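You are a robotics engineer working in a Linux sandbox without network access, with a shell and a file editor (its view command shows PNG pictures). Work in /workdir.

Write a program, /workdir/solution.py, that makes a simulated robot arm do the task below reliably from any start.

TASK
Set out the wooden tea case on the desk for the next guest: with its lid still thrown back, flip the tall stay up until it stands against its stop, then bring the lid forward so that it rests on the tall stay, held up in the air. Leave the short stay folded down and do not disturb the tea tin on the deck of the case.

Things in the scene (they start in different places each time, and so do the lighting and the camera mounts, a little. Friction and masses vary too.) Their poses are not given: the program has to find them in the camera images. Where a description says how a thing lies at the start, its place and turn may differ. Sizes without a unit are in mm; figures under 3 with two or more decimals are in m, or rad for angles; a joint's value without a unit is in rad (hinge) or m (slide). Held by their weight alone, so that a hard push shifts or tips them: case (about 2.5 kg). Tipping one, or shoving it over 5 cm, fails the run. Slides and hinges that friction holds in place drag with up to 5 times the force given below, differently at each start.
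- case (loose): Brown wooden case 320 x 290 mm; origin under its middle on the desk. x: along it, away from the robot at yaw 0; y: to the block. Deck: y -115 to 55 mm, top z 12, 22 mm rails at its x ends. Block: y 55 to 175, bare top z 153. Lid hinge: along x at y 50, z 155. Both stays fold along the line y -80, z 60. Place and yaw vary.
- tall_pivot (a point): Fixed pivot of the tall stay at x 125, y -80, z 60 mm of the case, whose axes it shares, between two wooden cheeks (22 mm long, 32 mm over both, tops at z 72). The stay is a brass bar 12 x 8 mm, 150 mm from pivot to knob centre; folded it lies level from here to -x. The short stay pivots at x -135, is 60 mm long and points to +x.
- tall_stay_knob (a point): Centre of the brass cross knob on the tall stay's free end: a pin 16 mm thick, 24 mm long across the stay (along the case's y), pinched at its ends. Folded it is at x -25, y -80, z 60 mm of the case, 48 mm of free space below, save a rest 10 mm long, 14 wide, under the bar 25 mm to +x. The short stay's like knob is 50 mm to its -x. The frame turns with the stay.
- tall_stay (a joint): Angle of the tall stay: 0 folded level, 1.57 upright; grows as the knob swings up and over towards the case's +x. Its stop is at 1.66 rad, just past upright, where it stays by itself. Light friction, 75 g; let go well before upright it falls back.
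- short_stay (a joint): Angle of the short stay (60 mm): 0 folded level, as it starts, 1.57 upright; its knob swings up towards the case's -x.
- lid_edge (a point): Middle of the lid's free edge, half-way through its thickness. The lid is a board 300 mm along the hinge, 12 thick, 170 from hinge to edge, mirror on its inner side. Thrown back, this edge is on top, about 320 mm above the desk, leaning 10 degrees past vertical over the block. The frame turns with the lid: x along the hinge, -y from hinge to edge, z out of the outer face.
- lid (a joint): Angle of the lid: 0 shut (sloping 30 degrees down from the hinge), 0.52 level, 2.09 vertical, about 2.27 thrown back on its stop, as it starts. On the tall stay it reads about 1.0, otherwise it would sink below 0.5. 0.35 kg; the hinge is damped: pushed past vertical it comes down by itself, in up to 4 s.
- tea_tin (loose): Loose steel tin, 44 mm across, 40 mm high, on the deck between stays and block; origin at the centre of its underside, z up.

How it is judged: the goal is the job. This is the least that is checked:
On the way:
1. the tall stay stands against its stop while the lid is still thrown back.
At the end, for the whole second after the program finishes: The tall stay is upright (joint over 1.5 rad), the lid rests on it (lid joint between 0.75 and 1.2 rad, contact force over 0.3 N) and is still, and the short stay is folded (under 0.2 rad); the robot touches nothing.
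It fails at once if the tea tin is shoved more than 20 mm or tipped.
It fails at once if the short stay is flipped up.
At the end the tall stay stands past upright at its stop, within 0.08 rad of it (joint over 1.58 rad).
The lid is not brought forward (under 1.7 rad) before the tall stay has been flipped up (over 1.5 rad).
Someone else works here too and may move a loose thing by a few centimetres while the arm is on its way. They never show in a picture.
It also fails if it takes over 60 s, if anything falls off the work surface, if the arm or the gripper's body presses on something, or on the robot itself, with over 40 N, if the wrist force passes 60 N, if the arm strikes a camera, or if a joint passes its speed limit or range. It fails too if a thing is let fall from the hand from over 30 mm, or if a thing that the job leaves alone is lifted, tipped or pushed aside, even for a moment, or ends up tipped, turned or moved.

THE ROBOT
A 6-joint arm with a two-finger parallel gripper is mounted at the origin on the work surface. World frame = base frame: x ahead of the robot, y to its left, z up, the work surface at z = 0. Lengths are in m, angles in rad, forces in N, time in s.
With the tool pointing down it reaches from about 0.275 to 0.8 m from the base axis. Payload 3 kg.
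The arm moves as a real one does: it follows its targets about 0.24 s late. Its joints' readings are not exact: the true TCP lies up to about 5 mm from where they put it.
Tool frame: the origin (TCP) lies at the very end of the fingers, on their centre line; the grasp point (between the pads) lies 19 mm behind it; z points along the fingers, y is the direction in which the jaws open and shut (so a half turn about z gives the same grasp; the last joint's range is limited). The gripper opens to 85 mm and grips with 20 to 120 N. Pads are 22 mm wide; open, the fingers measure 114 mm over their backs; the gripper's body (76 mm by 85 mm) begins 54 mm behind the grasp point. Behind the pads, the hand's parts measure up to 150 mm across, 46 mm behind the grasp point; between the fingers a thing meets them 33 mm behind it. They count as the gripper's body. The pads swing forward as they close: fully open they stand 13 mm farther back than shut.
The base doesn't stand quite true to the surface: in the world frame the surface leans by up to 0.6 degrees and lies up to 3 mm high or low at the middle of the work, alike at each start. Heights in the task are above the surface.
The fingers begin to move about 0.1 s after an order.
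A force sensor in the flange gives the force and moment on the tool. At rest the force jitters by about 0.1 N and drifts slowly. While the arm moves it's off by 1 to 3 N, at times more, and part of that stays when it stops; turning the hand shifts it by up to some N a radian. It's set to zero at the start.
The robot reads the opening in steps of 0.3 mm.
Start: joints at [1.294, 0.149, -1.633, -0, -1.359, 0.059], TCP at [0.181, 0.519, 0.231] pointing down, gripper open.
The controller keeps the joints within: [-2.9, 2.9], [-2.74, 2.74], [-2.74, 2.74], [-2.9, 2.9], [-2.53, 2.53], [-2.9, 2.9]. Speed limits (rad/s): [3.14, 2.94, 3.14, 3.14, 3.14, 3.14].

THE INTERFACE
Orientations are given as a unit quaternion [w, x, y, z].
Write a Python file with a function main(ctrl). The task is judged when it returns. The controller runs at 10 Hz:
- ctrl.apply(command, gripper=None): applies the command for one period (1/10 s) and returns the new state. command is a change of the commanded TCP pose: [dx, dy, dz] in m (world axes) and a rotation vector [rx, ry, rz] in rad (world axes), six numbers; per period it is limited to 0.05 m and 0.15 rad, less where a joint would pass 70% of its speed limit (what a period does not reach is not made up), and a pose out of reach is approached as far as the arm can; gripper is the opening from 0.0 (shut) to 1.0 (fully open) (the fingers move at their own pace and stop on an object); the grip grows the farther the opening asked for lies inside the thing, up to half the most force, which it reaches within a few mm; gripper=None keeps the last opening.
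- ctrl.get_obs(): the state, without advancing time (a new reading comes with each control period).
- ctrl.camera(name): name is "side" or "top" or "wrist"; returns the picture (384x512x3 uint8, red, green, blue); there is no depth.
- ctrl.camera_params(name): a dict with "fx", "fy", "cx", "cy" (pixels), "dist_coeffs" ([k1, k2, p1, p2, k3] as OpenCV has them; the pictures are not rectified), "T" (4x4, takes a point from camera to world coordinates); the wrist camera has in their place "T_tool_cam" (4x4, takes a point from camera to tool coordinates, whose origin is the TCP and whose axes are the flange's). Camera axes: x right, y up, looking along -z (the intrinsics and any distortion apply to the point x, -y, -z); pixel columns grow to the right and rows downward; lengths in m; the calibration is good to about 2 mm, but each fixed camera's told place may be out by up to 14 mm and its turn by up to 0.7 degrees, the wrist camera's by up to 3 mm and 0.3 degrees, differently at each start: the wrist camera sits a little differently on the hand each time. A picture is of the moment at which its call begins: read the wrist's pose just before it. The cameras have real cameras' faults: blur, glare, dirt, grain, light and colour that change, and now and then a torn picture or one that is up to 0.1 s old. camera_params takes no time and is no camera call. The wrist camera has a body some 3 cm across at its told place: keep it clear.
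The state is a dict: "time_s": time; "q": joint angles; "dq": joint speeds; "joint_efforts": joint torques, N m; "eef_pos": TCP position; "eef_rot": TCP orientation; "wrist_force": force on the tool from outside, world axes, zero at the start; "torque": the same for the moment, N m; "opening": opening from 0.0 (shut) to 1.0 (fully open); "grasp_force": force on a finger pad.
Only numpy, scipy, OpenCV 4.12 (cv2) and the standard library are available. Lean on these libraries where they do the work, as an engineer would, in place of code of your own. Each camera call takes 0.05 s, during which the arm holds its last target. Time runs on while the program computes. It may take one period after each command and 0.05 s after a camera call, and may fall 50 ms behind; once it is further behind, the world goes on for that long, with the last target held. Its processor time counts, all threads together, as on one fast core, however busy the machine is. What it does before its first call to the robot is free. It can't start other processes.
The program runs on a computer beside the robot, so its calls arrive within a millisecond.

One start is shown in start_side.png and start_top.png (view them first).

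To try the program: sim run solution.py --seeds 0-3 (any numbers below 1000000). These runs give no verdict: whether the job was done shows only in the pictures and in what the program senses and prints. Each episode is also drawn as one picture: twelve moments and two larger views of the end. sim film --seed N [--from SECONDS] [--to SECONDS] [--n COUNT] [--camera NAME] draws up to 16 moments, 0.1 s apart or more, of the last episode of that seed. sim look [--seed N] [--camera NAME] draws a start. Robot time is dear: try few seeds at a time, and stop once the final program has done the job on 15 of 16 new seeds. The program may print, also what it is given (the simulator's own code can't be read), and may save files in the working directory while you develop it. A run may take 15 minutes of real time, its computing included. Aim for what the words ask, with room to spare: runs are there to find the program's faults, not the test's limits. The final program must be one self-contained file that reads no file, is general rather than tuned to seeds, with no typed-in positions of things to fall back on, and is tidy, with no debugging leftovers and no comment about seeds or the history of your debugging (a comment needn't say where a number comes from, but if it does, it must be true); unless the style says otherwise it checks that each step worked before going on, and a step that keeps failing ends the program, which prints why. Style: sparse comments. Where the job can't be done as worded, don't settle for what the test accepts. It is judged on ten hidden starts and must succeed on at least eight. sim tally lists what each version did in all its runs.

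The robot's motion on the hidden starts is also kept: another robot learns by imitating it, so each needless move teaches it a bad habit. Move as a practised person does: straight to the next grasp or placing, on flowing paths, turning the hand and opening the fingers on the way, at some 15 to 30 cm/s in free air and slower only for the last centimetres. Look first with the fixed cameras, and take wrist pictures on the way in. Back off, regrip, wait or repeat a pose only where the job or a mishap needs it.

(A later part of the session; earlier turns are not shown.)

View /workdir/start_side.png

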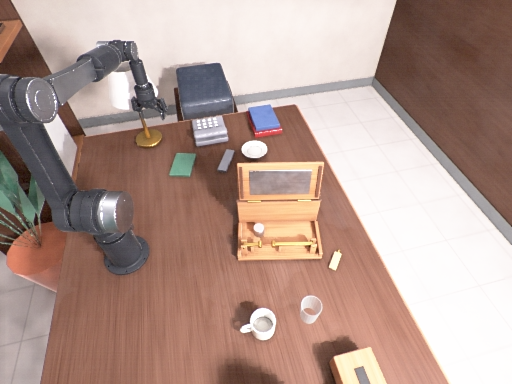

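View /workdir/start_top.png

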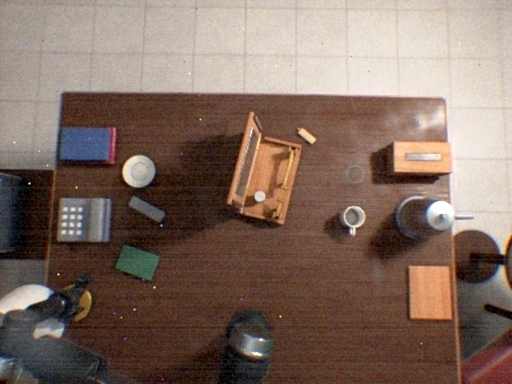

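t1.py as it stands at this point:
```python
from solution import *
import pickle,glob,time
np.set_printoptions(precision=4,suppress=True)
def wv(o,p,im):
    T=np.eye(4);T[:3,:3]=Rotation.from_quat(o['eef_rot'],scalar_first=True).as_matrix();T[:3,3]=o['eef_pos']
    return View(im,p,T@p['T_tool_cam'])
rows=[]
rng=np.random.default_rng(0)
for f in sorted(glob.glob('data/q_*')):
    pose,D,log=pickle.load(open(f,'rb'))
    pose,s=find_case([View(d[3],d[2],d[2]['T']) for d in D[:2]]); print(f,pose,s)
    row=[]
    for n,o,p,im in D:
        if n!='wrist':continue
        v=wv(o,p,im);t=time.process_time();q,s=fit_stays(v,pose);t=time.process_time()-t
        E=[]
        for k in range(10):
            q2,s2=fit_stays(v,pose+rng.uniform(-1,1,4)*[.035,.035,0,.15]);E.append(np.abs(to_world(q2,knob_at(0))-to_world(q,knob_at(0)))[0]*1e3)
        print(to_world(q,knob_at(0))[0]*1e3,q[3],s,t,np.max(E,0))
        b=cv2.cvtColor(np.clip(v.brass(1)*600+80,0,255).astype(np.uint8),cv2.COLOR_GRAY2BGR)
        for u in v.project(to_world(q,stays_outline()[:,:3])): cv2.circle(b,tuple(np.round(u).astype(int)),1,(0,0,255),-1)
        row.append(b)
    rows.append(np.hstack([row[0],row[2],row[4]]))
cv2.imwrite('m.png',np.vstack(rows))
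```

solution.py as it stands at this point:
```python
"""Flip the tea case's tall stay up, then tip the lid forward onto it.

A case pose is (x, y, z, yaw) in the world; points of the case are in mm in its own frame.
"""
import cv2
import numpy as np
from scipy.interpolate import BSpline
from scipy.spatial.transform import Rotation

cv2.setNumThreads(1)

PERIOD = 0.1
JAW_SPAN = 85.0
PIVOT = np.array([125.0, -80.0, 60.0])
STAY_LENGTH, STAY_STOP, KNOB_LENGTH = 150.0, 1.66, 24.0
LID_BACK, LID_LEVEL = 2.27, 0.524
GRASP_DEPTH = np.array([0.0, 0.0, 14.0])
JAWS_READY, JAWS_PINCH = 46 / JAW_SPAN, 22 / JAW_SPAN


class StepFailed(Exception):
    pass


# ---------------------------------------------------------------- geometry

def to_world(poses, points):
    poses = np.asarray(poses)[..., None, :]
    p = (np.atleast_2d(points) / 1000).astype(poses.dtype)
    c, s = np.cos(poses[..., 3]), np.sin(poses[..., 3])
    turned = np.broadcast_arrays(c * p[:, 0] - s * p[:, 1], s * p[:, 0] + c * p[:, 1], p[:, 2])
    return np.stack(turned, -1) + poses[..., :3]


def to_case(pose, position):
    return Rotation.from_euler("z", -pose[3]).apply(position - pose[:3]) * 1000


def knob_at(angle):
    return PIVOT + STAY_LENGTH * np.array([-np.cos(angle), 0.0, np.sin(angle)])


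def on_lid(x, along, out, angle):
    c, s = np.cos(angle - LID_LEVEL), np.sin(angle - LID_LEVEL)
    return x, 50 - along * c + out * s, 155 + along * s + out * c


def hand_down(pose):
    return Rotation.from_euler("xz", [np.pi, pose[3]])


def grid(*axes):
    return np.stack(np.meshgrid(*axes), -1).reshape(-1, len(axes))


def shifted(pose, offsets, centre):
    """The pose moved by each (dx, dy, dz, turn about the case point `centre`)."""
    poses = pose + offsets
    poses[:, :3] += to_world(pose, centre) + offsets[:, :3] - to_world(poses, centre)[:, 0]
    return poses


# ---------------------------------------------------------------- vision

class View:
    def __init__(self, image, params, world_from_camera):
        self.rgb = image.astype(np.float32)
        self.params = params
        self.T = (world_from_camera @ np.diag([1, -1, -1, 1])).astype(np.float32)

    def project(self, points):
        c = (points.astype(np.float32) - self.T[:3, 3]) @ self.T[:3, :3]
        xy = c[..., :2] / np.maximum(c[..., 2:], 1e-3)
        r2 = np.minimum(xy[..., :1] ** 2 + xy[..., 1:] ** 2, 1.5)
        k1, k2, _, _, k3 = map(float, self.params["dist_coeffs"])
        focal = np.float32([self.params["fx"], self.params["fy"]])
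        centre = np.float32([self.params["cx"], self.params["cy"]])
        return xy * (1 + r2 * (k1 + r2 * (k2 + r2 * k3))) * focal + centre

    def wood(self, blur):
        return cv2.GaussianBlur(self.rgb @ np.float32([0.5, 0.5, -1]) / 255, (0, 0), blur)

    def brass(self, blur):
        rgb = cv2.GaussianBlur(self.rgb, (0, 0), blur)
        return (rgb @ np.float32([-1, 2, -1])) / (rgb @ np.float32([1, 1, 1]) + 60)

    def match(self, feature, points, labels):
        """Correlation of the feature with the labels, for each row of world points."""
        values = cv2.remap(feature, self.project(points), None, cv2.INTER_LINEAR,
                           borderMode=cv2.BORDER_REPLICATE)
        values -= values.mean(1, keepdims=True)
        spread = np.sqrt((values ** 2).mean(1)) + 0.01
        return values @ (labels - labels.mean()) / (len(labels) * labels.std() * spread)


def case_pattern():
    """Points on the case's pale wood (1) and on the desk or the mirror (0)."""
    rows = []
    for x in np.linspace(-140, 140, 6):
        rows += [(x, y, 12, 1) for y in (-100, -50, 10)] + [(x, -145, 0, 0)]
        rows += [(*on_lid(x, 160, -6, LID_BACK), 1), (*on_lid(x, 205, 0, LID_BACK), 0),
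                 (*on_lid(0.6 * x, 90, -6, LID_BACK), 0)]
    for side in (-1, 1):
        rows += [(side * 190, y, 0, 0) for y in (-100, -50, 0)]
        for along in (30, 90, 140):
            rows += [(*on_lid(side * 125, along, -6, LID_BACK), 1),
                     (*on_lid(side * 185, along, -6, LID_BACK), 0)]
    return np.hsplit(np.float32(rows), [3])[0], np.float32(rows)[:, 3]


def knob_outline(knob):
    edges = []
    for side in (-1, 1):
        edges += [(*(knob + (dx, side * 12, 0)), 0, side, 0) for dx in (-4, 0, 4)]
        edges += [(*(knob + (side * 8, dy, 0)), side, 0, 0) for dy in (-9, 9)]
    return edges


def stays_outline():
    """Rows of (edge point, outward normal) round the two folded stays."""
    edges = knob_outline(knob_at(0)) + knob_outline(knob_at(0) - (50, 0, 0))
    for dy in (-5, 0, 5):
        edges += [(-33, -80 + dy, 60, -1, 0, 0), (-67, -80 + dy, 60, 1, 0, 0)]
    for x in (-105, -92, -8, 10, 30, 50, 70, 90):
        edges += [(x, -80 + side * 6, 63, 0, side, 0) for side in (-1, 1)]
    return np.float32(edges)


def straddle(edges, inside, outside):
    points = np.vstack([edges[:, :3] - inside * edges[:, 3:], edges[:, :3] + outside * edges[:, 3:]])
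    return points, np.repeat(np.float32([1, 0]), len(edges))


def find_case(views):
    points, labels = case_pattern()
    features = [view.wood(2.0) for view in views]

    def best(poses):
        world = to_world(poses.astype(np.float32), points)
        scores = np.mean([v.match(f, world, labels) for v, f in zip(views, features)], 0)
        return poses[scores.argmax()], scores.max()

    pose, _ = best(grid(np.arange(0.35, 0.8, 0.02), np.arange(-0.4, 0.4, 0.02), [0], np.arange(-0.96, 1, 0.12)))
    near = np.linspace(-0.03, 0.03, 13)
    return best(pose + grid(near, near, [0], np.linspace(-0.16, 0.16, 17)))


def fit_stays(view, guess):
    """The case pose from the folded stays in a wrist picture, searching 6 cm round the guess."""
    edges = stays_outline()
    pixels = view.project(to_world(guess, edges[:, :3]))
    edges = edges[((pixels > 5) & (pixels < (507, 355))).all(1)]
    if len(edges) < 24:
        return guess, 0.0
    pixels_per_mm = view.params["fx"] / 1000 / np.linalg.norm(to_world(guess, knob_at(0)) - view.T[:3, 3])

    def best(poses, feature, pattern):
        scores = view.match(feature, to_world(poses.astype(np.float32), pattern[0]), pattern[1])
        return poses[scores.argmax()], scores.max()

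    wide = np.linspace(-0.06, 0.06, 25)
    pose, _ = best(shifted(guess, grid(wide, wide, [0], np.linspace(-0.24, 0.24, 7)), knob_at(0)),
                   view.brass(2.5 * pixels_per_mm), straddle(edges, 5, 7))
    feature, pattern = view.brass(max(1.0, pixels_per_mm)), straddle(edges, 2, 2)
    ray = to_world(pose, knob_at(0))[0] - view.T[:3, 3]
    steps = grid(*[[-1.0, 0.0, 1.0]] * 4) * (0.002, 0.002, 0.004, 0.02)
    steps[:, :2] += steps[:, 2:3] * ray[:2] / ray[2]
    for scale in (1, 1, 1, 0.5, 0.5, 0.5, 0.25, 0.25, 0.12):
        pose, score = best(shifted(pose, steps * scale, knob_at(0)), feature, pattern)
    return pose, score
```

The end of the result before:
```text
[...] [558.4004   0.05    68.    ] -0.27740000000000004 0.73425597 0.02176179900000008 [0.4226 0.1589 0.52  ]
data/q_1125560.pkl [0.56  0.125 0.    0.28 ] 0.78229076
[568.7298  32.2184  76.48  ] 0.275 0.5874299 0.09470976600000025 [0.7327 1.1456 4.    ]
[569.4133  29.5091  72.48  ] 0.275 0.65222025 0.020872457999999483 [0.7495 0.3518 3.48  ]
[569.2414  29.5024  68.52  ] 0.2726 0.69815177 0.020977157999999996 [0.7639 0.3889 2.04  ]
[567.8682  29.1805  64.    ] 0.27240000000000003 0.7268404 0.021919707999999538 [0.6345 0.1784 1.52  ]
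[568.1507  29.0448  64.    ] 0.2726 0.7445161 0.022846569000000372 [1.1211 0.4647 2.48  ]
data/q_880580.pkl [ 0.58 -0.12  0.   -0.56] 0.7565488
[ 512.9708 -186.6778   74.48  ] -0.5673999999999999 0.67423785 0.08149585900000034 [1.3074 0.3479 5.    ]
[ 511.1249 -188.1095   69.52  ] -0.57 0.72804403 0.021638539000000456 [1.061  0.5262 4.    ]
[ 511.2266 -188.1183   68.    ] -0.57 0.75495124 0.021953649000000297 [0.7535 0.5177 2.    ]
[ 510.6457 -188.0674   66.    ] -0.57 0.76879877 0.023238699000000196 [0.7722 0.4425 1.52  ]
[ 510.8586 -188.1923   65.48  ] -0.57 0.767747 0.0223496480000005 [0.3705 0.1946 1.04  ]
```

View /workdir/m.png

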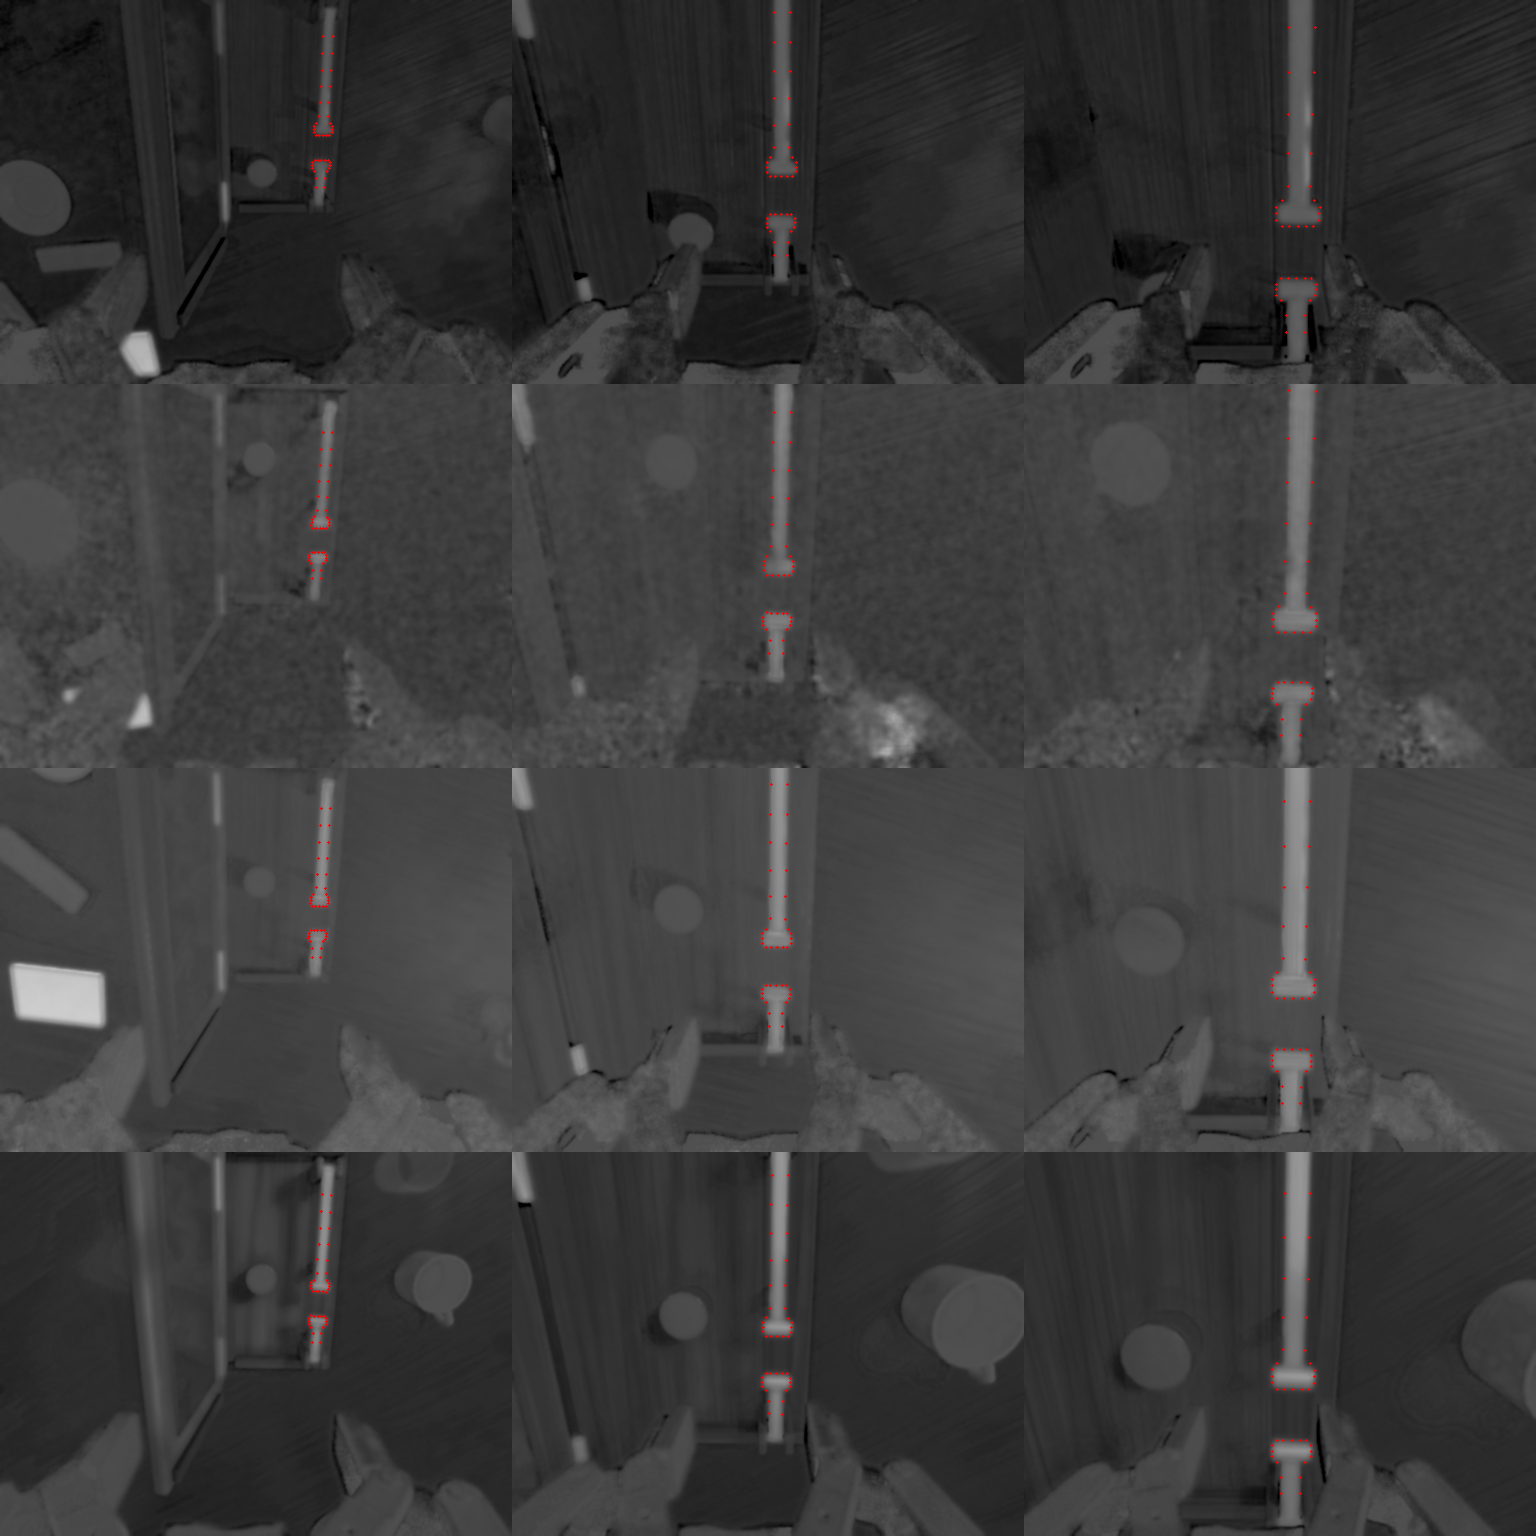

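```bash
cd /workdir; python3 - <<'E'
s=open('solution.py').read()
s=s.replace("""cv2.GaussianBlur(self.rgb @ np.float32([0.5, 0.5, -1]) / 255, (0, 0), blur)""","""self.mix((0.5, 0.5, -1), blur) / 255""")
s=s.replace("""        rgb = cv2.GaussianBlur(self.rgb, (0, 0), blur)
        return (rgb @ np.float32([-1, 2, -1])) / (rgb @ np.float32([1, 1, 1]) + 60)
""","""        return self.mix((-1, 2, -1), blur) / (self.mix((1, 1, 1), blur) + 60)
""")
s=s.replace("""    def wood(self""","""    def mix(self, weights, blur):
        return cv2.GaussianBlur(cv2.transform(self.rgb, np.float32([weights])), (0, 0), blur)

    def wood(self""")
s=s.replace("""    feature, pattern = view.brass(max(1.0, pixels_per_mm)), straddle(edges, 2, 2)
""","""    bleed = 0.8 / pixels_per_mm  # bright brass looks a little wider than it is
    feature, pattern = view.brass(max(1.0, pixels_per_mm)), straddle(edges, 2 - bleed, 2 + bleed)
""")
open('solution.py','w').write(s)
E
python3 t1.py
python3 - <<'E'
import pickle,glob,numpy as np
from scipy.optimize import least_squares
np.set_printoptions(precision=4,suppress=True,linewidth=150)
L=[]
for f in glob.glob('/workdir/data/q_*'): L+=pickle.load(open(f,'rb'))[2]
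q=np.array([o['q'] for _,o in L]);p=np.array([o['eef_pos'] for _,o in L])
a=q[:,1];b=q[:,1]-q[:,2]
r=p[:,0]*np.cos(q[:,0])+p[:,1]*np.sin(q[:,0])
A=np.c_[np.ones(len(a)),np.sin(a),np.cos(a),np.sin(b),np.cos(b)]
for y in (r,p[:,2]):
    c=np.linalg.lstsq(A,y,rcond=None)[0];print(c,np.std(A@c-y))
for c,o in L[24:52]: print(c,o['eef_pos']-c,o['wrist_force'],o['opening'])
E
```

```text
data/q_1010610.pkl [ 0.61  0.01  0.   -0.4 ] 0.65120137
[556.7098 -73.6764  66.48  ] -0.3874 0.53799134 0.09502651899999992 [ 3.2576  1.4197 12.04  ]
[560.1582 -75.0445  78.48  ] -0.3926 0.59430504 0.021218468000000046 [0.7142 0.2329 2.48  ]
[558.0268 -74.0001  68.48  ] -0.395 0.64339995 0.02522829999999998 [1.3439 0.518  3.04  ]
[556.5756 -73.3255  64.52  ] -0.3926 0.6600644 0.02445577000000032 [2.0966 0.7435 3.96  ]
[556.7238 -73.5424  63.48  ] -0.39 0.6678849 0.021093848000000026 [0.9853 0.6921 1.96  ]
data/q_1085610.pkl [ 0.61   0.085  0.    -0.26 ] 0.7515966
[557.2178   0.7475  66.48  ] -0.27240000000000003 0.6092307 0.07994837899999974 [2.4549 0.8813 8.52  ]
[559.9956  -0.3859  76.    ] -0.2726 0.6209209 0.0198891080000001 [2.2067 0.395  7.52  ]
[560.2496  -0.2547  73.52  ] -0.275 0.6656646 0.02087293800000012 [1.9992 0.3878 5.04  ]
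[558.2044   0.1577  68.    ] -0.275 0.71754295 0.02208863800000005 [0.5955 0.1033 1.52  ]
[558.1684   0.324   67.52  ] -0.27740000000000004 0.721772 0.023802878999999777 [0.6891 0.167  1.04  ]
data/q_1125560.pkl [0.56  0.125 0.    0.28 ] 0.78229076
[567.8699  30.8525  70.48  ] 0.2726 0.58451617 0.08071077199999976 [ 1.4861  2.4507 10.    ]
[567.7925  28.9879  66.48  ] 0.275 0.6395461 0.019896146999999864 [1.6998 0.5633 6.04  ]
[569.0014  29.5024  68.52  ] 0.27240000000000003 0.682664 0.02180983900000033 [0.6671 0.3447 2.52  ]
[567.7139  29.1236  63.52  ] 0.27240000000000003 0.7103905 0.020880457999999713 [0.411  0.2514 1.04  ]
[568.3389  29.3542  64.48  ] 0.27 0.7265028 0.021638227999999593 [0.745  0.3154 1.52  ]
data/q_880580.pkl [ 0.58 -0.12  0.   -0.56] 0.7565489
[ 512.3907 -186.8633   72.    ] -0.565 0.66261846 0.08005345200000047 [1.5122 0.2943 5.    ]
[ 511.7358 -188.5243   71.48  ] -0.57 0.71421707 0.020474816999999312 [1.7307 0.9041 7.    ]
[ 511.0968 -188.0513   67.52  ] -0.57 0.7414092 0.02010383799999982 [1.1193 0.4612 3.04  ]
[ 510.4808 -187.9821   65.52  ] -0.57 0.75681925 0.021439018000000587 [0.6005 0.3063 1.04  ]
[ 510.2166 -187.7436   64.52  ] -0.57 0.7577943 0.021275017999999868 [0.6103 0.3889 1.    ]
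[-0.0161  0.3735  0.0531  0.4688  0.0037] 0.0010588610175861688
[-0.035  -0.      0.3769 -0.0006  0.5043] 1.4550461840869325e-05
[ 0.5588 -0.1067  0.4   ] [-0.001   0.003   0.0017] [1.9561 1.5476 0.4697] 1.0002927400468384
[ 0.5517 -0.118   0.3833] [0.0066 0.0127 0.0177] [ 2.1157  2.0665 -0.0153] 1.0002927400468384
[ 0.5447 -0.1293  0.3667] [0.0124 0.0202 0.031 ] [2.2507 1.954  1.1309] 0.8569672131147541
[ 0.5376 -0.1406  0.35  ] [0.0163 0.0236 0.0331] [ 3.5985  1.2501 -0.0555] 0.6927400468384075
[ 0.5305 -0.1519  0.3333] [0.0169 0.0252 0.0347] [3.282  1.0385 0.7026] 0.6001756440281031
[ 0.5234 -0.1632  0.3167] [0.0174 0.0258 0.0363] [2.6727 0.6206 0.8983] 0.6001756440281031
[ 0.5163 -0.1745  0.3   ] [0.0176 0.0261 0.0369] [3.1127 1.6014 0.7993] 0.6001756440281031
[ 0.5163 -0.1745  0.3   ] [0.0106 0.0151 0.0207] [ 2.3144  1.3004 -1.1103] 0.6001756440281031
[ 0.5163 -0.1745  0.3   ] [0.005  0.0071 0.0088] [ 2.4212  1.6341 -0.926 ] 0.6001756440281031
[ 0.5163 -0.1745  0.3   ] [0.0024 0.0032 0.0038] [1.8456 1.7525 0.0968] 0.6001756440281031
[ 0.5163 -0.1745  0.3   ] [0.0014 0.0015 0.0023] [1.9407 1.8177 0.4946] 0.6001756440281031
[ 0.5163 -0.1745  0.3   ] [0.0009 0.0009 0.0017] [2.3958 0.8187 0.0543] 0.6001756440281031
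[ 0.5163 -0.1745  0.2833] [0.0005 0.0006 0.0175] [1.9598 0.836  0.7362] 0.6001756440281031
[ 0.5163 -0.1745  0.2667] [0.0008 0.0004 0.0296] [1.531  0.7497 0.3839] 0.6001756440281031
[ 0.5163 -0.1745  0.25  ] [0.0007 0.0004 0.0364] [ 1.1922  1.4919 -0.407 ] 0.6001756440281031
[ 0.5163 -0.1745  0.2333] [0.0005 0.0003 0.0403] [1.3888 1.9802 0.4055] 0.6001756440281031
[ 0.5163 -0.1745  0.2167] [0.0005 0.0003 0.0407] [ 1.5542  1.7331 -0.1963] 0.6001756440281031
[ 0.5163 -0.1745  0.2   ] [0.0004 0.0003 0.0406] [ 2.3225  0.8158 -0.1878] 0.6001756440281031
[ 0.5163 -0.1745  0.2   ] [0.0005 0.0003 0.0243] [ 1.3131  1.8483 -0.9826] 0.6001756440281031
[ 0.5163 -0.1745  0.2   ] [0.     0.0004 0.0118] [ 1.6196  0.558  -0.3607] 0.6001756440281031
[ 0.5163 -0.1745  0.2   ] [-0.      0.0004  0.0057] [ 2.2691  0.9988 -0.6155] 0.6001756440281031
[ 0.5163 -0.1745  0.2   ] [0.0003 0.0003 0.0032] [2.2844 1.5799 0.4256] 0.6001756440281031
[ 0.5163 -0.1745  0.2   ] [0.0004 0.0003 0.0021] [1.6448 1.4128 0.3494] 0.6001756440281031
[ 0.5163 -0.1745  0.185 ] [0.0003 0.0003 0.016 ] [1.4776 1.1302 0.9526] 0.6001756440281031
[ 0.5163 -0.1745  0.17  ] [0.0007 0.0002 0.0267] [2.1485 0.5828 0.5848] 0.6001756440281031
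[ 0.5163 -0.1745  0.155 ] [0.0007 0.0002 0.0313] [2.3108 1.6725 1.0549] 0.6001756440281031
[ 0.5163 -0.1745  0.14  ] [0.0003 0.0003 0.0327] [2.4716 1.9319 0.8212] 0.6001756440281031
[ 0.5163 -0.1745  0.14  ] [0.0002 0.0003 0.0186] [ 1.9173  0.6413 -0.7996] 0.6001756440281031
```

```bash
cd /workdir; cp solution.py vision.py; sed -i 's/    ray = to_world(pose, knob_at(0))\[0\]/    ray = to_world(pose, knob_at(0) - (25, 0, 0))[0]/' vision.py; cat > motion.py <<'E'


# ---------------------------------------------------------------- motion

class Arm:
    def __init__(self, ctrl):
        self.ctrl = ctrl
        self.obs = ctrl.get_obs()
        self.target, self.target_rotation = self.position, self.rotation

    @property
    def position(self):
        return np.array(self.obs["eef_pos"])

    @property
    def rotation(self):
        return Rotation.from_quat(self.obs["eef_rot"], scalar_first=True)

    @property
    def force(self):
        return np.array(self.obs["wrist_force"])

    @property
    def gap(self):
        return self.obs["opening"] * JAW_SPAN

    def step(self, target=None, rotation=None, jaws=None):
        move, turn = np.zeros(3), np.zeros(3)
        if target is not None:
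            move = limited(target - self.target, 0.045)
        if rotation is not None:
            turn = limited((rotation * self.target_rotation.inv()).as_rotvec(), 0.14)
        self.target = self.target + move
        self.target_rotation = Rotation.from_rotvec(turn) * self.target_rotation
        self.obs = self.ctrl.apply(np.r_[move, turn], jaws)

    def look(self, name):
        params = self.ctrl.camera_params(name)
        if name != "wrist":
            return View(self.ctrl.camera(name), params, params["T"])
        tool = np.eye(4)
        tool[:3, :3], tool[:3, 3] = self.rotation.as_matrix(), self.position
        return View(self.ctrl.camera(name), params, tool @ params["T_tool_cam"])


def limited(vector, length):
    return vector * min(1.0, length / (np.linalg.norm(vector) + 1e-12))


def curve(*corners):
    """A smooth line from the first point to the last, rounding the corners between."""
    knots = np.r_[0, 0, np.linspace(0, 1, len(corners) - 1), 1, 1]
    return BSpline(knots, np.array(corners, float), 2)(np.linspace(0, 1, 300))


class Path:
    """A line in mm, timed to keep under the given speeds (mm/s), from rest to rest."""

    def __init__(self, points, speeds, acceleration=700.0):
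        along = np.r_[0, np.cumsum(np.linalg.norm(np.diff(points, axis=0), axis=1))]
        caps = np.r_[0, np.broadcast_to(speeds, along.shape)[1:-1], 0]
        v = np.sqrt((caps ** 2 + 2 * acceleration * np.abs(along[:, None] - along)).min(1))
        self.times = np.r_[0, np.cumsum(2 * np.diff(along) / (v[1:] + v[:-1]))]
        self.points, self.duration = points, self.times[-1]

    def at(self, t):
        return np.array([np.interp(t, self.times, axis) for axis in self.points.T])

    def __iter__(self):
        return map(self.at, np.arange(PERIOD, self.duration + PERIOD, PERIOD))


# ---------------------------------------------------------------- the job

def locate_case(arm):
    for _ in range(3):
        pose, score = find_case([arm.look("side"), arm.look("top")])
        if score > 0.4:
            return pose
    raise StepFailed("the fixed cameras do not show the case")


def reach_knob(arm, pose):
    """Swing over the lid and down round the knob, following the stays with the wrist camera."""
    start, goal = to_case(pose, arm.target), knob_at(0) - GRASP_DEPTH
    over_lid = [(*(start + share * (goal - start))[:2], 380) for share in (0.3, 0.92)]
    points = curve(start, *over_lid, (*goal[:2], 260), goal)
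    path = Path(points, np.interp(np.linalg.norm(points - goal, axis=1), (15, 60, 220), (60, 110, 280)))
    first_rotation, seen, fits, t, waited = arm.target_rotation, pose, [], 0.0, 0.0
    while t < path.duration:
        here, dt = to_case(pose, arm.position), PERIOD
        if here[1] < 30 and here[2] > 75:
            fit, score = fit_stays(arm.look("wrist"), seen)
            LOG('fit', to_world(fit, knob_at(0))[0]*1e3, fit[3], score, here)
            dt += 0.05
            if score > 0.4:
                fits.append(fit)
                seen = np.median(fits[-3:], axis=0)
        error = np.linalg.norm((to_world(seen, goal) - to_world(pose, goal))[0, :2]) * 1000
        pose = pose + (seen - pose) * min(0.7, 15 / (error + 1e-6))
        pace = 1.0
        if path.at(t)[2] < 150:
            pace = np.clip((11 - error) / 7, 0, 1) if len(fits) >= 3 else 0.0
        t, waited = t + pace * dt, waited + (1 - pace) * dt
        if waited > 3:
            raise StepFailed("the wrist camera does not show the tall stay's knob")
        share = np.clip(t / (0.55 * path.duration), 0, 1)
        turn = (hand_down(pose) * first_rotation.inv()).as_rotvec() * share ** 2 * (3 - 2 * share)
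        arm.step(to_world(pose, path.at(t))[0], Rotation.from_rotvec(turn) * first_rotation, JAWS_READY)
    return pose


def main(ctrl):
    arm = Arm(ctrl)
    pose = locate_case(arm)
    LOG('coarse', to_world(pose, knob_at(0))[0]*1e3, pose)
    pose = reach_knob(arm, pose)
    R = Rotation.from_euler('z', -pose[3])
    def L(n): LOG(n, to_case(pose, arm.position), (R.apply(arm.position-arm.target))*1e3, R.apply(arm.force), arm.gap, arm.obs['grasp_force'])
    arm.step(); L('w')
    for _ in range(7):
        arm.step(jaws=JAWS_PINCH); L('c')
    angles = np.linspace(0, STAY_STOP, 200)
    for p in Path(np.array([knob_at(a) for a in angles]) - GRASP_DEPTH, np.interp(angles, (1.3, 1.55), (150, 40)), 400):
        arm.step(to_world(pose, p)[0]); L('a')
    for _ in range(4):
        arm.step(); L('h')
    for _ in range(3):
        arm.step(jaws=JAWS_READY); L('o')
    k = knob_at(STAY_STOP) - GRASP_DEPTH
    pts = curve(k, k + (0, 0, 70), (95, -20, 372), (50, 130, 372), (50, 135, 298), (50, 80, 298), (50, 0, 298))
    for i, p in enumerate(Path(pts, np.interp(np.arange(300), (170, 230), (240, 100)))):
        arm.step(to_world(pose, p)[0], jaws=0.1 if p[2] > 300 else None); L('l')
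        if i in (4, 6, 8): arm.look('wrist')
    for i in range(12):
        for _ in range(2): arm.step()
        for n in ('wrist', 'side', 'top'): arm.look(n)
    return pose
E
cat > dbg.py <<'E'

import pickle as _pk
np.set_printoptions(precision=2,suppress=True,linewidth=170)
_T=[0];_D=[];_S=[]
def LOG(*a): print('%.2f'%_T[0],*[('%.3f'%x if isinstance(x,(float,np.floating)) else x) for x in a])
_look=Arm.look;_step=Arm.step;_main=main
def look(s,n):
    v=_look(s,n);_D.append((n,s.obs['time_s'],v.rgb.astype(np.uint8),v.params,v.T@np.diag([1,-1,-1,1])));return v
def step(s,*a,**k):
    _step(s,*a,**k);_T[0]=s.obs['time_s'];_S.append((s.target,s.obs))
Arm.look=look;Arm.step=step
def main(ctrl):
    key=int(abs(ctrl.camera_params('top')['T'][:3].sum())*1e6)%100000
    print('key',key);pose=None
    try: pose=_main(ctrl)
    finally: _pk.dump((pose,_D,_S),open('data/r_%d.pkl'%key,'wb'))
E
cat vision.py motion.py dbg.py > dev.py; sim run dev.py --seeds 1
```

```text
seed 1: ran (17.37 s, 0.07 s of it while the program computed)
  peaks (forces smoothed over 0.04 s; joint_speed as a share of its limit): {'wrist_N': 12.29, 'joint_speed': 0.18}
  printed:
    key 69042
    0.00 coarse [549.76  92.58  60.  ] [0.57 0.18 0.   0.12]
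    2.37 fit [549.32  69.7   78.52] 0.098 0.633 [-89.42  10.17 374.58]
    2.52 fit [550.54  69.64  82.04] 0.098 0.649 [-67.62  -6.85 350.94]
    2.67 fit [550.56  67.91  78.28] 0.098 0.617 [-50.62 -32.45 330.37]
    2.82 fit [552.1   67.44  82.  ] 0.098 0.608 [-37.72 -54.36 307.81]
    2.97 fit [550.95  66.78  74.48] 0.100 0.619 [-31.74 -65.91 270.38]
    3.12 fit [550.15  66.22  71.76] 0.100 0.609 [-28.46 -72.24 237.73]
    3.27 fit [550.62  66.21  71.48] 0.098 0.610 [-26.34 -75.54 208.74]
    3.42 fit [550.44  66.19  70.24] 0.100 0.598 [-24.81 -77.37 181.54]
    3.57 fit [549.72  65.4   56.48] 0.100 0.563 [-23.67 -78.79 155.7 ]
    3.72 fit [548.69  65.83  65.76] 0.098 0.582 [-23.02 -79.6  133.64]
    3.87 fit [549.78  65.82  67.24] 0.100 0.560 [-23.16 -79.46 113.54]
    4.02 fit [549.67  65.99  63.24] 0.100 0.556 [-24.04 -79.49  94.35]
    4.17 fit [549.92  66.1   67.24] 0.098 0.578 [-24.53 -79.53  79.07]
    4.62 w [-25.02 -79.71  49.83] [-0.02  0.29  3.83] [-4.15  0.25  0.44] 45.939 0.000
    4.72 c [-24.95 -79.73  48.02] [0.05 0.27 2.02] [-4.08  0.65  0.11] 45.939 0.000
    4.82 c [-24.83 -79.72  47.3 ] [0.17 0.28 1.3 ] [-3.77  0.9   0.3 ] 32.741 0.000
    4.92 c [-24.68 -80.27  47.29] [ 0.32 -0.27  1.29] [-4.61  4.95 11.87] 22.843 37.303
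    5.02 c [-24.71 -80.21  47.27] [ 0.29 -0.21  1.27] [-4.52  4.24 11.97] 22.843 37.819
    5.12 c [-24.67 -80.21  47.31] [ 0.33 -0.21  1.31] [-4.34  4.37 12.21] 22.843 37.813
    5.22 c [-24.71 -80.24  47.28] [ 0.29 -0.24  1.28] [-4.52  4.42 12.17] 22.843 37.813
    5.32 c [-24.66 -80.23  47.31] [ 0.34 -0.23  1.31] [-4.42  4.33 12.38] 22.843 37.814
    5.42 a [-24.69 -80.19  47.27] [ 0.29 -0.19 -0.78] [-4.33  4.43 12.05] 22.843 37.814
    5.52 a [-24.69 -80.24  47.3 ] [ 0.1  -0.24 -6.7 ] [-4.39  4.19 12.24] 22.843 37.814
    5.62 a [-24.71 -80.21  47.28] [ -0.79  -0.21 -16.68] [-4.49  4.39 12.15] 22.843 37.814
    5.72 a [-25.8  -80.34  48.32] [ -4.17  -0.34 -29.31] [ 1.29  1.65 -1.35] 22.843 37.137
    5.82 a [-27.92 -80.53  55.57] [-10.19  -0.53 -36.55] [-1.02  1.18 -5.21] 22.843 36.969
    5.92 a [-25.94 -80.42  69.86] [-13.52  -0.42 -36.28] [-7.89 -0.28 -3.68] 22.843 36.865
    6.02 a [-20.03 -79.97  86.04] [-14.3    0.03 -33.51] [-6.37 -0.71 -3.49] 22.843 36.740
    6.12 a [-13.27 -79.66 101.64] [-15.54   0.34 -30.59] [-6.62  0.62 -2.71] 22.843 36.681
    6.22 a [ -6.32 -79.65 116.13] [-17.81   0.35 -27.93] [-6.14  2.22 -2.18] 22.843 36.509
    6.32 a [  3.12 -79.54 132.14] [-18.73   0.46 -22.76] [-2.27  0.85 -5.86] 22.843 36.209
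    6.42 a [ 12.62 -79.64 146.62] [-20.62   0.36 -18.04] [-1.77  0.52 -5.64] 22.843 36.031
    6.52 a [ 22.22 -79.72 157.88] [-23.31   0.28 -15.34] [-2.55 -0.62 -6.76] 22.843 35.818
    6.62 a [ 32.97 -79.84 167.78] [-25.67   0.16 -12.74] [-2.43 -0.42 -8.04] 22.843 35.619
    6.72 a [ 44.65 -79.92 176.68] [-27.74   0.08  -9.79] [-3.21 -2.11 -8.37] 22.843 35.417
    6.82 a [ 57.16 -79.9  184.31] [-29.48   0.1   -6.7 ] [ -2.8    0.53 -10.69] 22.843 35.165
    6.92 a [ 70.31 -79.85 190.72] [-28.56   0.15  -2.98] [-4.1   0.67 -9.66] 22.843 34.961
    7.02 a [ 83.3  -79.87 195.47] [-24.83   0.13   0.43] [-4.12 -0.53 -9.42] 22.843 34.705
    7.12 a [ 94.95 -79.89 198.59] [-20.11   0.11   2.92] [-5.34  1.17 -8.6 ] 22.589 34.468
    7.22 a [104.51 -79.85 200.28] [-15.74   0.15   4.36] [ -4.62   0.85 -10.15] 22.589 34.237
    7.32 a [112.01 -79.79 201.08] [-12.36   0.21   5.09] [-6.25  0.7  -9.22] 22.589 34.164
    7.42 a [117.98 -79.72 200.84] [-10.39   0.28   4.88] [-7.06  0.87  0.39] 22.589 35.099
    7.52 a [123.49 -79.77 200.98] [-8.87  0.23  5.16] [-7.54  0.9   6.78] 22.589 35.672
    7.62 a [128.36 -79.77 201.09] [-7.95  0.23  5.52] [-6.97  1.22  7.28] 22.589 35.865
    7.72 a [132.51 -79.85 200.95] [-5.83  0.15  5.55] [-6.39  0.76  9.44] 22.589 35.953
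    7.82 a [136.05 -79.83 200.79] [-2.31  0.17  5.39] [-6.62  0.67 10.23] 22.589 35.988
    7.92 h [138.3  -79.83 200.64] [-0.07  0.17  5.23] [-6.62  0.21  9.87] 22.589 36.043
    8.02 h [139.3  -79.85 200.59] [0.94 0.15 5.19] [-5.9   0.18  9.68] 22.589 35.957
    8.12 h [139.73 -79.85 200.57] [1.37 0.15 5.16] [-6.11  0.15  9.59] 22.589 35.968
    8.22 h [139.87 -79.82 200.57] [1.51 0.18 5.16] [-5.86  0.32  9.13] 22.589 35.957
    8.32 o [139.95 -79.83 200.52] [1.58 0.17 5.12] [-6.21 -0.03  9.28] 22.589 35.952
    8.42 o [139.9  -79.84 199.66] [1.54 0.16 4.25] [-4.16  0.49  0.68] 36.040 0.000
    8.52 o [139.76 -79.83 198.64] [1.4  0.17 3.24] [-4.56  0.57  0.43] 45.939 0.000
    8.62 l [139.7  -79.77 198.01] [ 1.35  0.21 -0.99] [-4.4   0.64  0.21] 45.939 0.000
    8.72 l [139.47 -79.79 197.93] [  1.33  -0.1  -11.47] [-4.19  0.66  0.11] 45.939 0.000
    8.82 l [137.33 -79.97 199.08] [  0.12  -1.57 -27.75] [-4.27  0.01 -0.3 ] 45.939 0.000
    8.92 l [136.74 -80.   206.  ] [  1.99  -5.   -43.78] [-4.91  0.83 -1.37] 45.939 0.000
    9.02 l [136.22 -80.06 220.59] [  5.52 -10.67 -52.16] [-4.23 -0.76 -1.86] 45.939 0.000
    9.17 l [133.98 -78.91 251.08] [  8.89 -17.28 -43.66] [-3.93 -0.11 -0.33] 45.939 0.000
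    9.27 l [130.92 -73.88 268.99] [ 12.93 -22.08 -46.44] [-3.85  0.65 -1.38] 45.939 0.000
    9.42 l [123.94 -63.02 296.49] [ 14.14 -23.64 -37.74] [-4.03  0.38 -0.52] 25.381 0.000
    9.52 l [118.63 -53.91 312.6 ] [ 17.36 -30.7  -37.09] [-4.1   0.38 -0.28] 10.406 0.000
    9.67 l [108.51 -35.5  336.11] [ 15.73 -31.63 -24.88] [-3.32 -0.23 -0.09] 8.376 0.000
    9.77 l [102.19 -22.24 347.73] [ 17.52 -39.79 -20.33] [-4.2  -0.32  0.98] 8.376 0.000
    9.87 l [ 94.93  -5.58 357.27] [ 17.81 -45.64 -14.17] [-3.34 -0.31  0.26] 8.376 0.000
    9.97 l [ 87.82  14.25 365.25] [ 17.72 -48.74  -6.64] [-4.38  0.04 -1.2 ] 8.376 0.000
    10.07 l [ 81.4   35.92 371.85] [ 18.13 -49.99   1.85] [-3.15 -0.22 -0.12] 8.376 0.000
    10.17 l [ 75.02  58.35 375.56] [ 18.33 -49.87  11.22] [-3.69  0.68  1.65] 8.376 0.000
    10.27 l [ 66.67  80.4  374.11] [ 15.33 -46.55  23.25] [-2.91 -0.75  1.41] 8.376 0.000
    10.37 l [ 59.36 101.34 368.04] [  9.36 -31.37  38.67] [-3.7   0.15  1.41] 8.376 0.000
    10.47 l [ 55.36 117.95 354.91] [  5.36 -11.73  43.65] [-3.63  1.02  0.53] 8.376 0.000
    10.57 l [ 52.24 126.3  337.75] [ 2.24  5.62 36.77] [-4.06  1.19 -0.76] 8.376 0.000
    10.67 l [ 50.6  127.15 322.26] [ 0.6  16.47 24.13] [-4.03  0.17 -0.12] 8.376 0.000
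    10.77 l [ 48.72 125.73 311.57] [-1.28 25.04 13.57] [-4.64  1.37 -0.38] 8.376 0.000
    10.87 l [ 48.5  118.38 305.31] [-1.5  27.7   7.31] [-4.58  1.23  0.12] 8.376 0.000
    10.97 l [ 49.15 107.26 302.27] [-0.85 26.57  4.27] [-3.9   3.17  2.77] 8.376 0.915
    11.07 l [ 49.79  95.72 300.84] [-0.21 25.03  2.84] [-4.67  1.89  1.45] 8.376 0.558
    11.17 l [ 50.14  84.43 299.9 ] [ 0.14 23.74  1.9 ] [-3.93  1.12  1.3 ] 8.376 0.413
    11.27 l [ 50.23  73.74 299.3 ] [ 0.23 23.05  1.3 ] [-3.73  1.31  0.33] 8.376 0.342
    11.37 l [ 50.31  63.38 298.96] [ 0.31 22.7   0.96] [-3.33  1.44  1.26] 8.376 0.260
    11.47 l [ 50.26  53.3  298.64] [ 0.26 22.61  0.64] [-3.11  0.73 -0.66] 8.376 0.157
    11.57 l [ 50.28  43.27 298.6 ] [ 0.28 22.59  0.6 ] [-3.84  0.77 -0.67] 8.376 0.088
    11.67 l [ 50.3   33.36 298.64] [ 0.3  22.67  0.64] [-4.69 -0.25 -0.51] 8.376 0.023
    11.77 l [ 50.28  23.33 298.67] [ 0.28 20.92  0.67] [-3.79  0.91 -0.06] 8.376 0.000
    11.87 l [ 50.26  14.01 298.63] [ 0.26 14.01  0.63] [-4.37  0.32  0.19] 8.376 0.000
seed 1 drawn, picture: /workdir/pics/film_7_1.png
1 run
```

View /workdir/pics/film_7_1.png

```bash
cd /workdir; python3 - <<'E'
import pickle,cv2,numpy as np
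pose,D,S=pickle.load(open('data/r_69042.pkl','rb'))
w=[d for d in D if d[0]=='wrist' and d[1]>8]; s=[d for d in D if d[0]=='side' and d[1]>8]; t=[d for d in D if d[0]=='top' and d[1]>8]
print([d[1] for d in w])
z=lambda d,x,y:cv2.resize(d[2][y-72:y+72,x-96:x+96],(512,384),interpolation=cv2.INTER_CUBIC)
cv2.imwrite('m.png',np.vstack([np.hstack([w[i][2] for i in (0,1,2,3)]),np.hstack([w[i][2] for i in (4,5,7,-1)]),np.hstack([z(s[i],260,160) for i in (0,2,4,-1)]),np.hstack([z(t[i],210,180) for i in (0,2,4,-1)])])[...,::-1])
E
```

View /workdir/m.png

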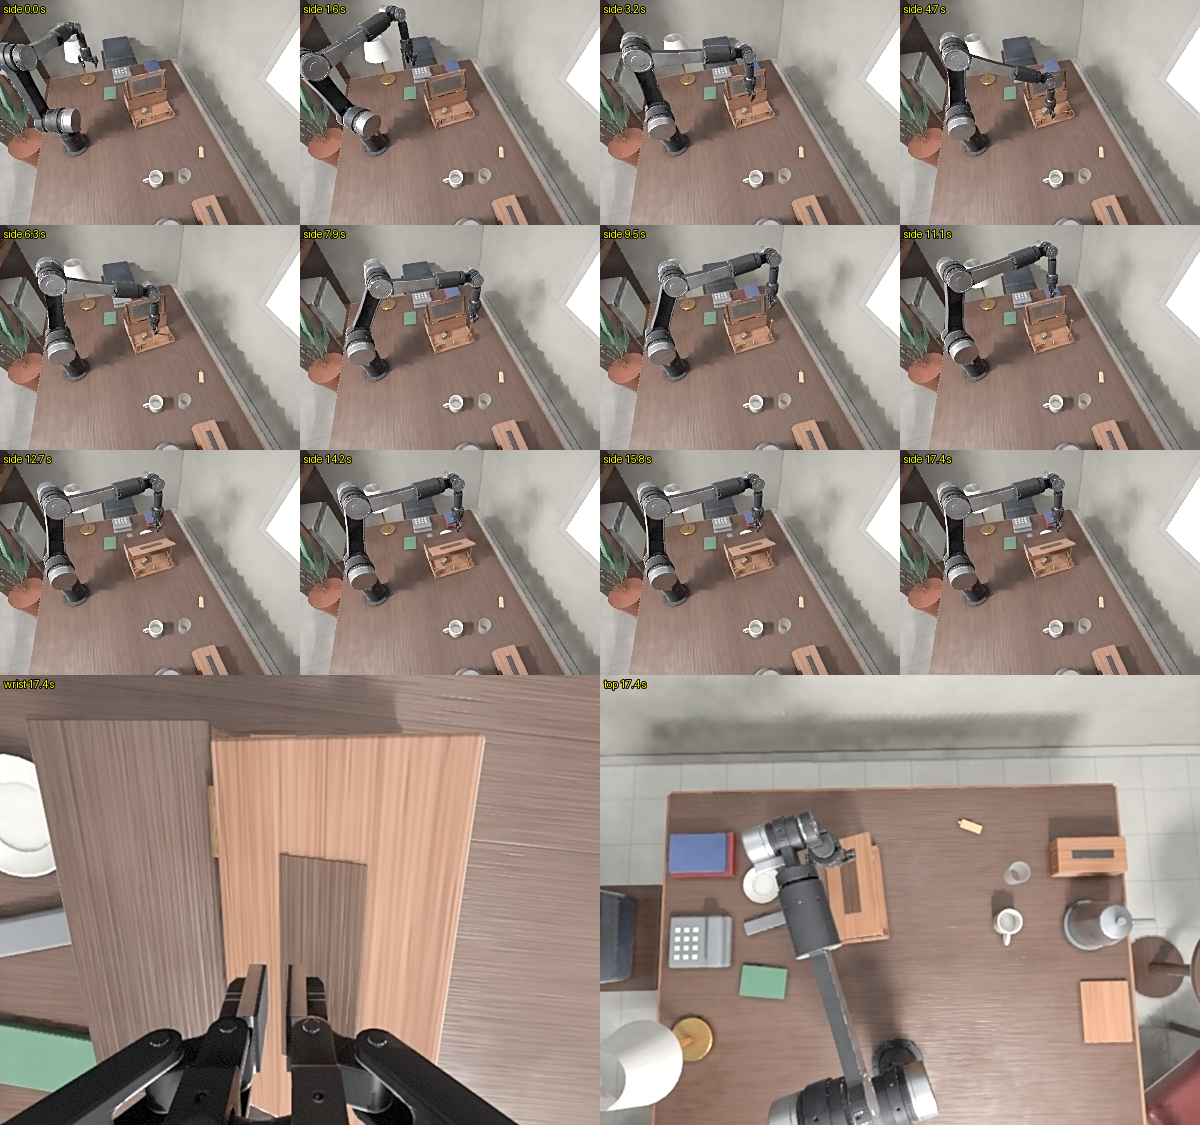

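```text
[9.0167, 9.2667, 9.5167, 12.0667, 12.4167, 12.7667, 13.1167, 13.4667, 13.8167, 14.1667, 14.5167, 14.8667, 15.2167, 15.5667, 15.9167]
```

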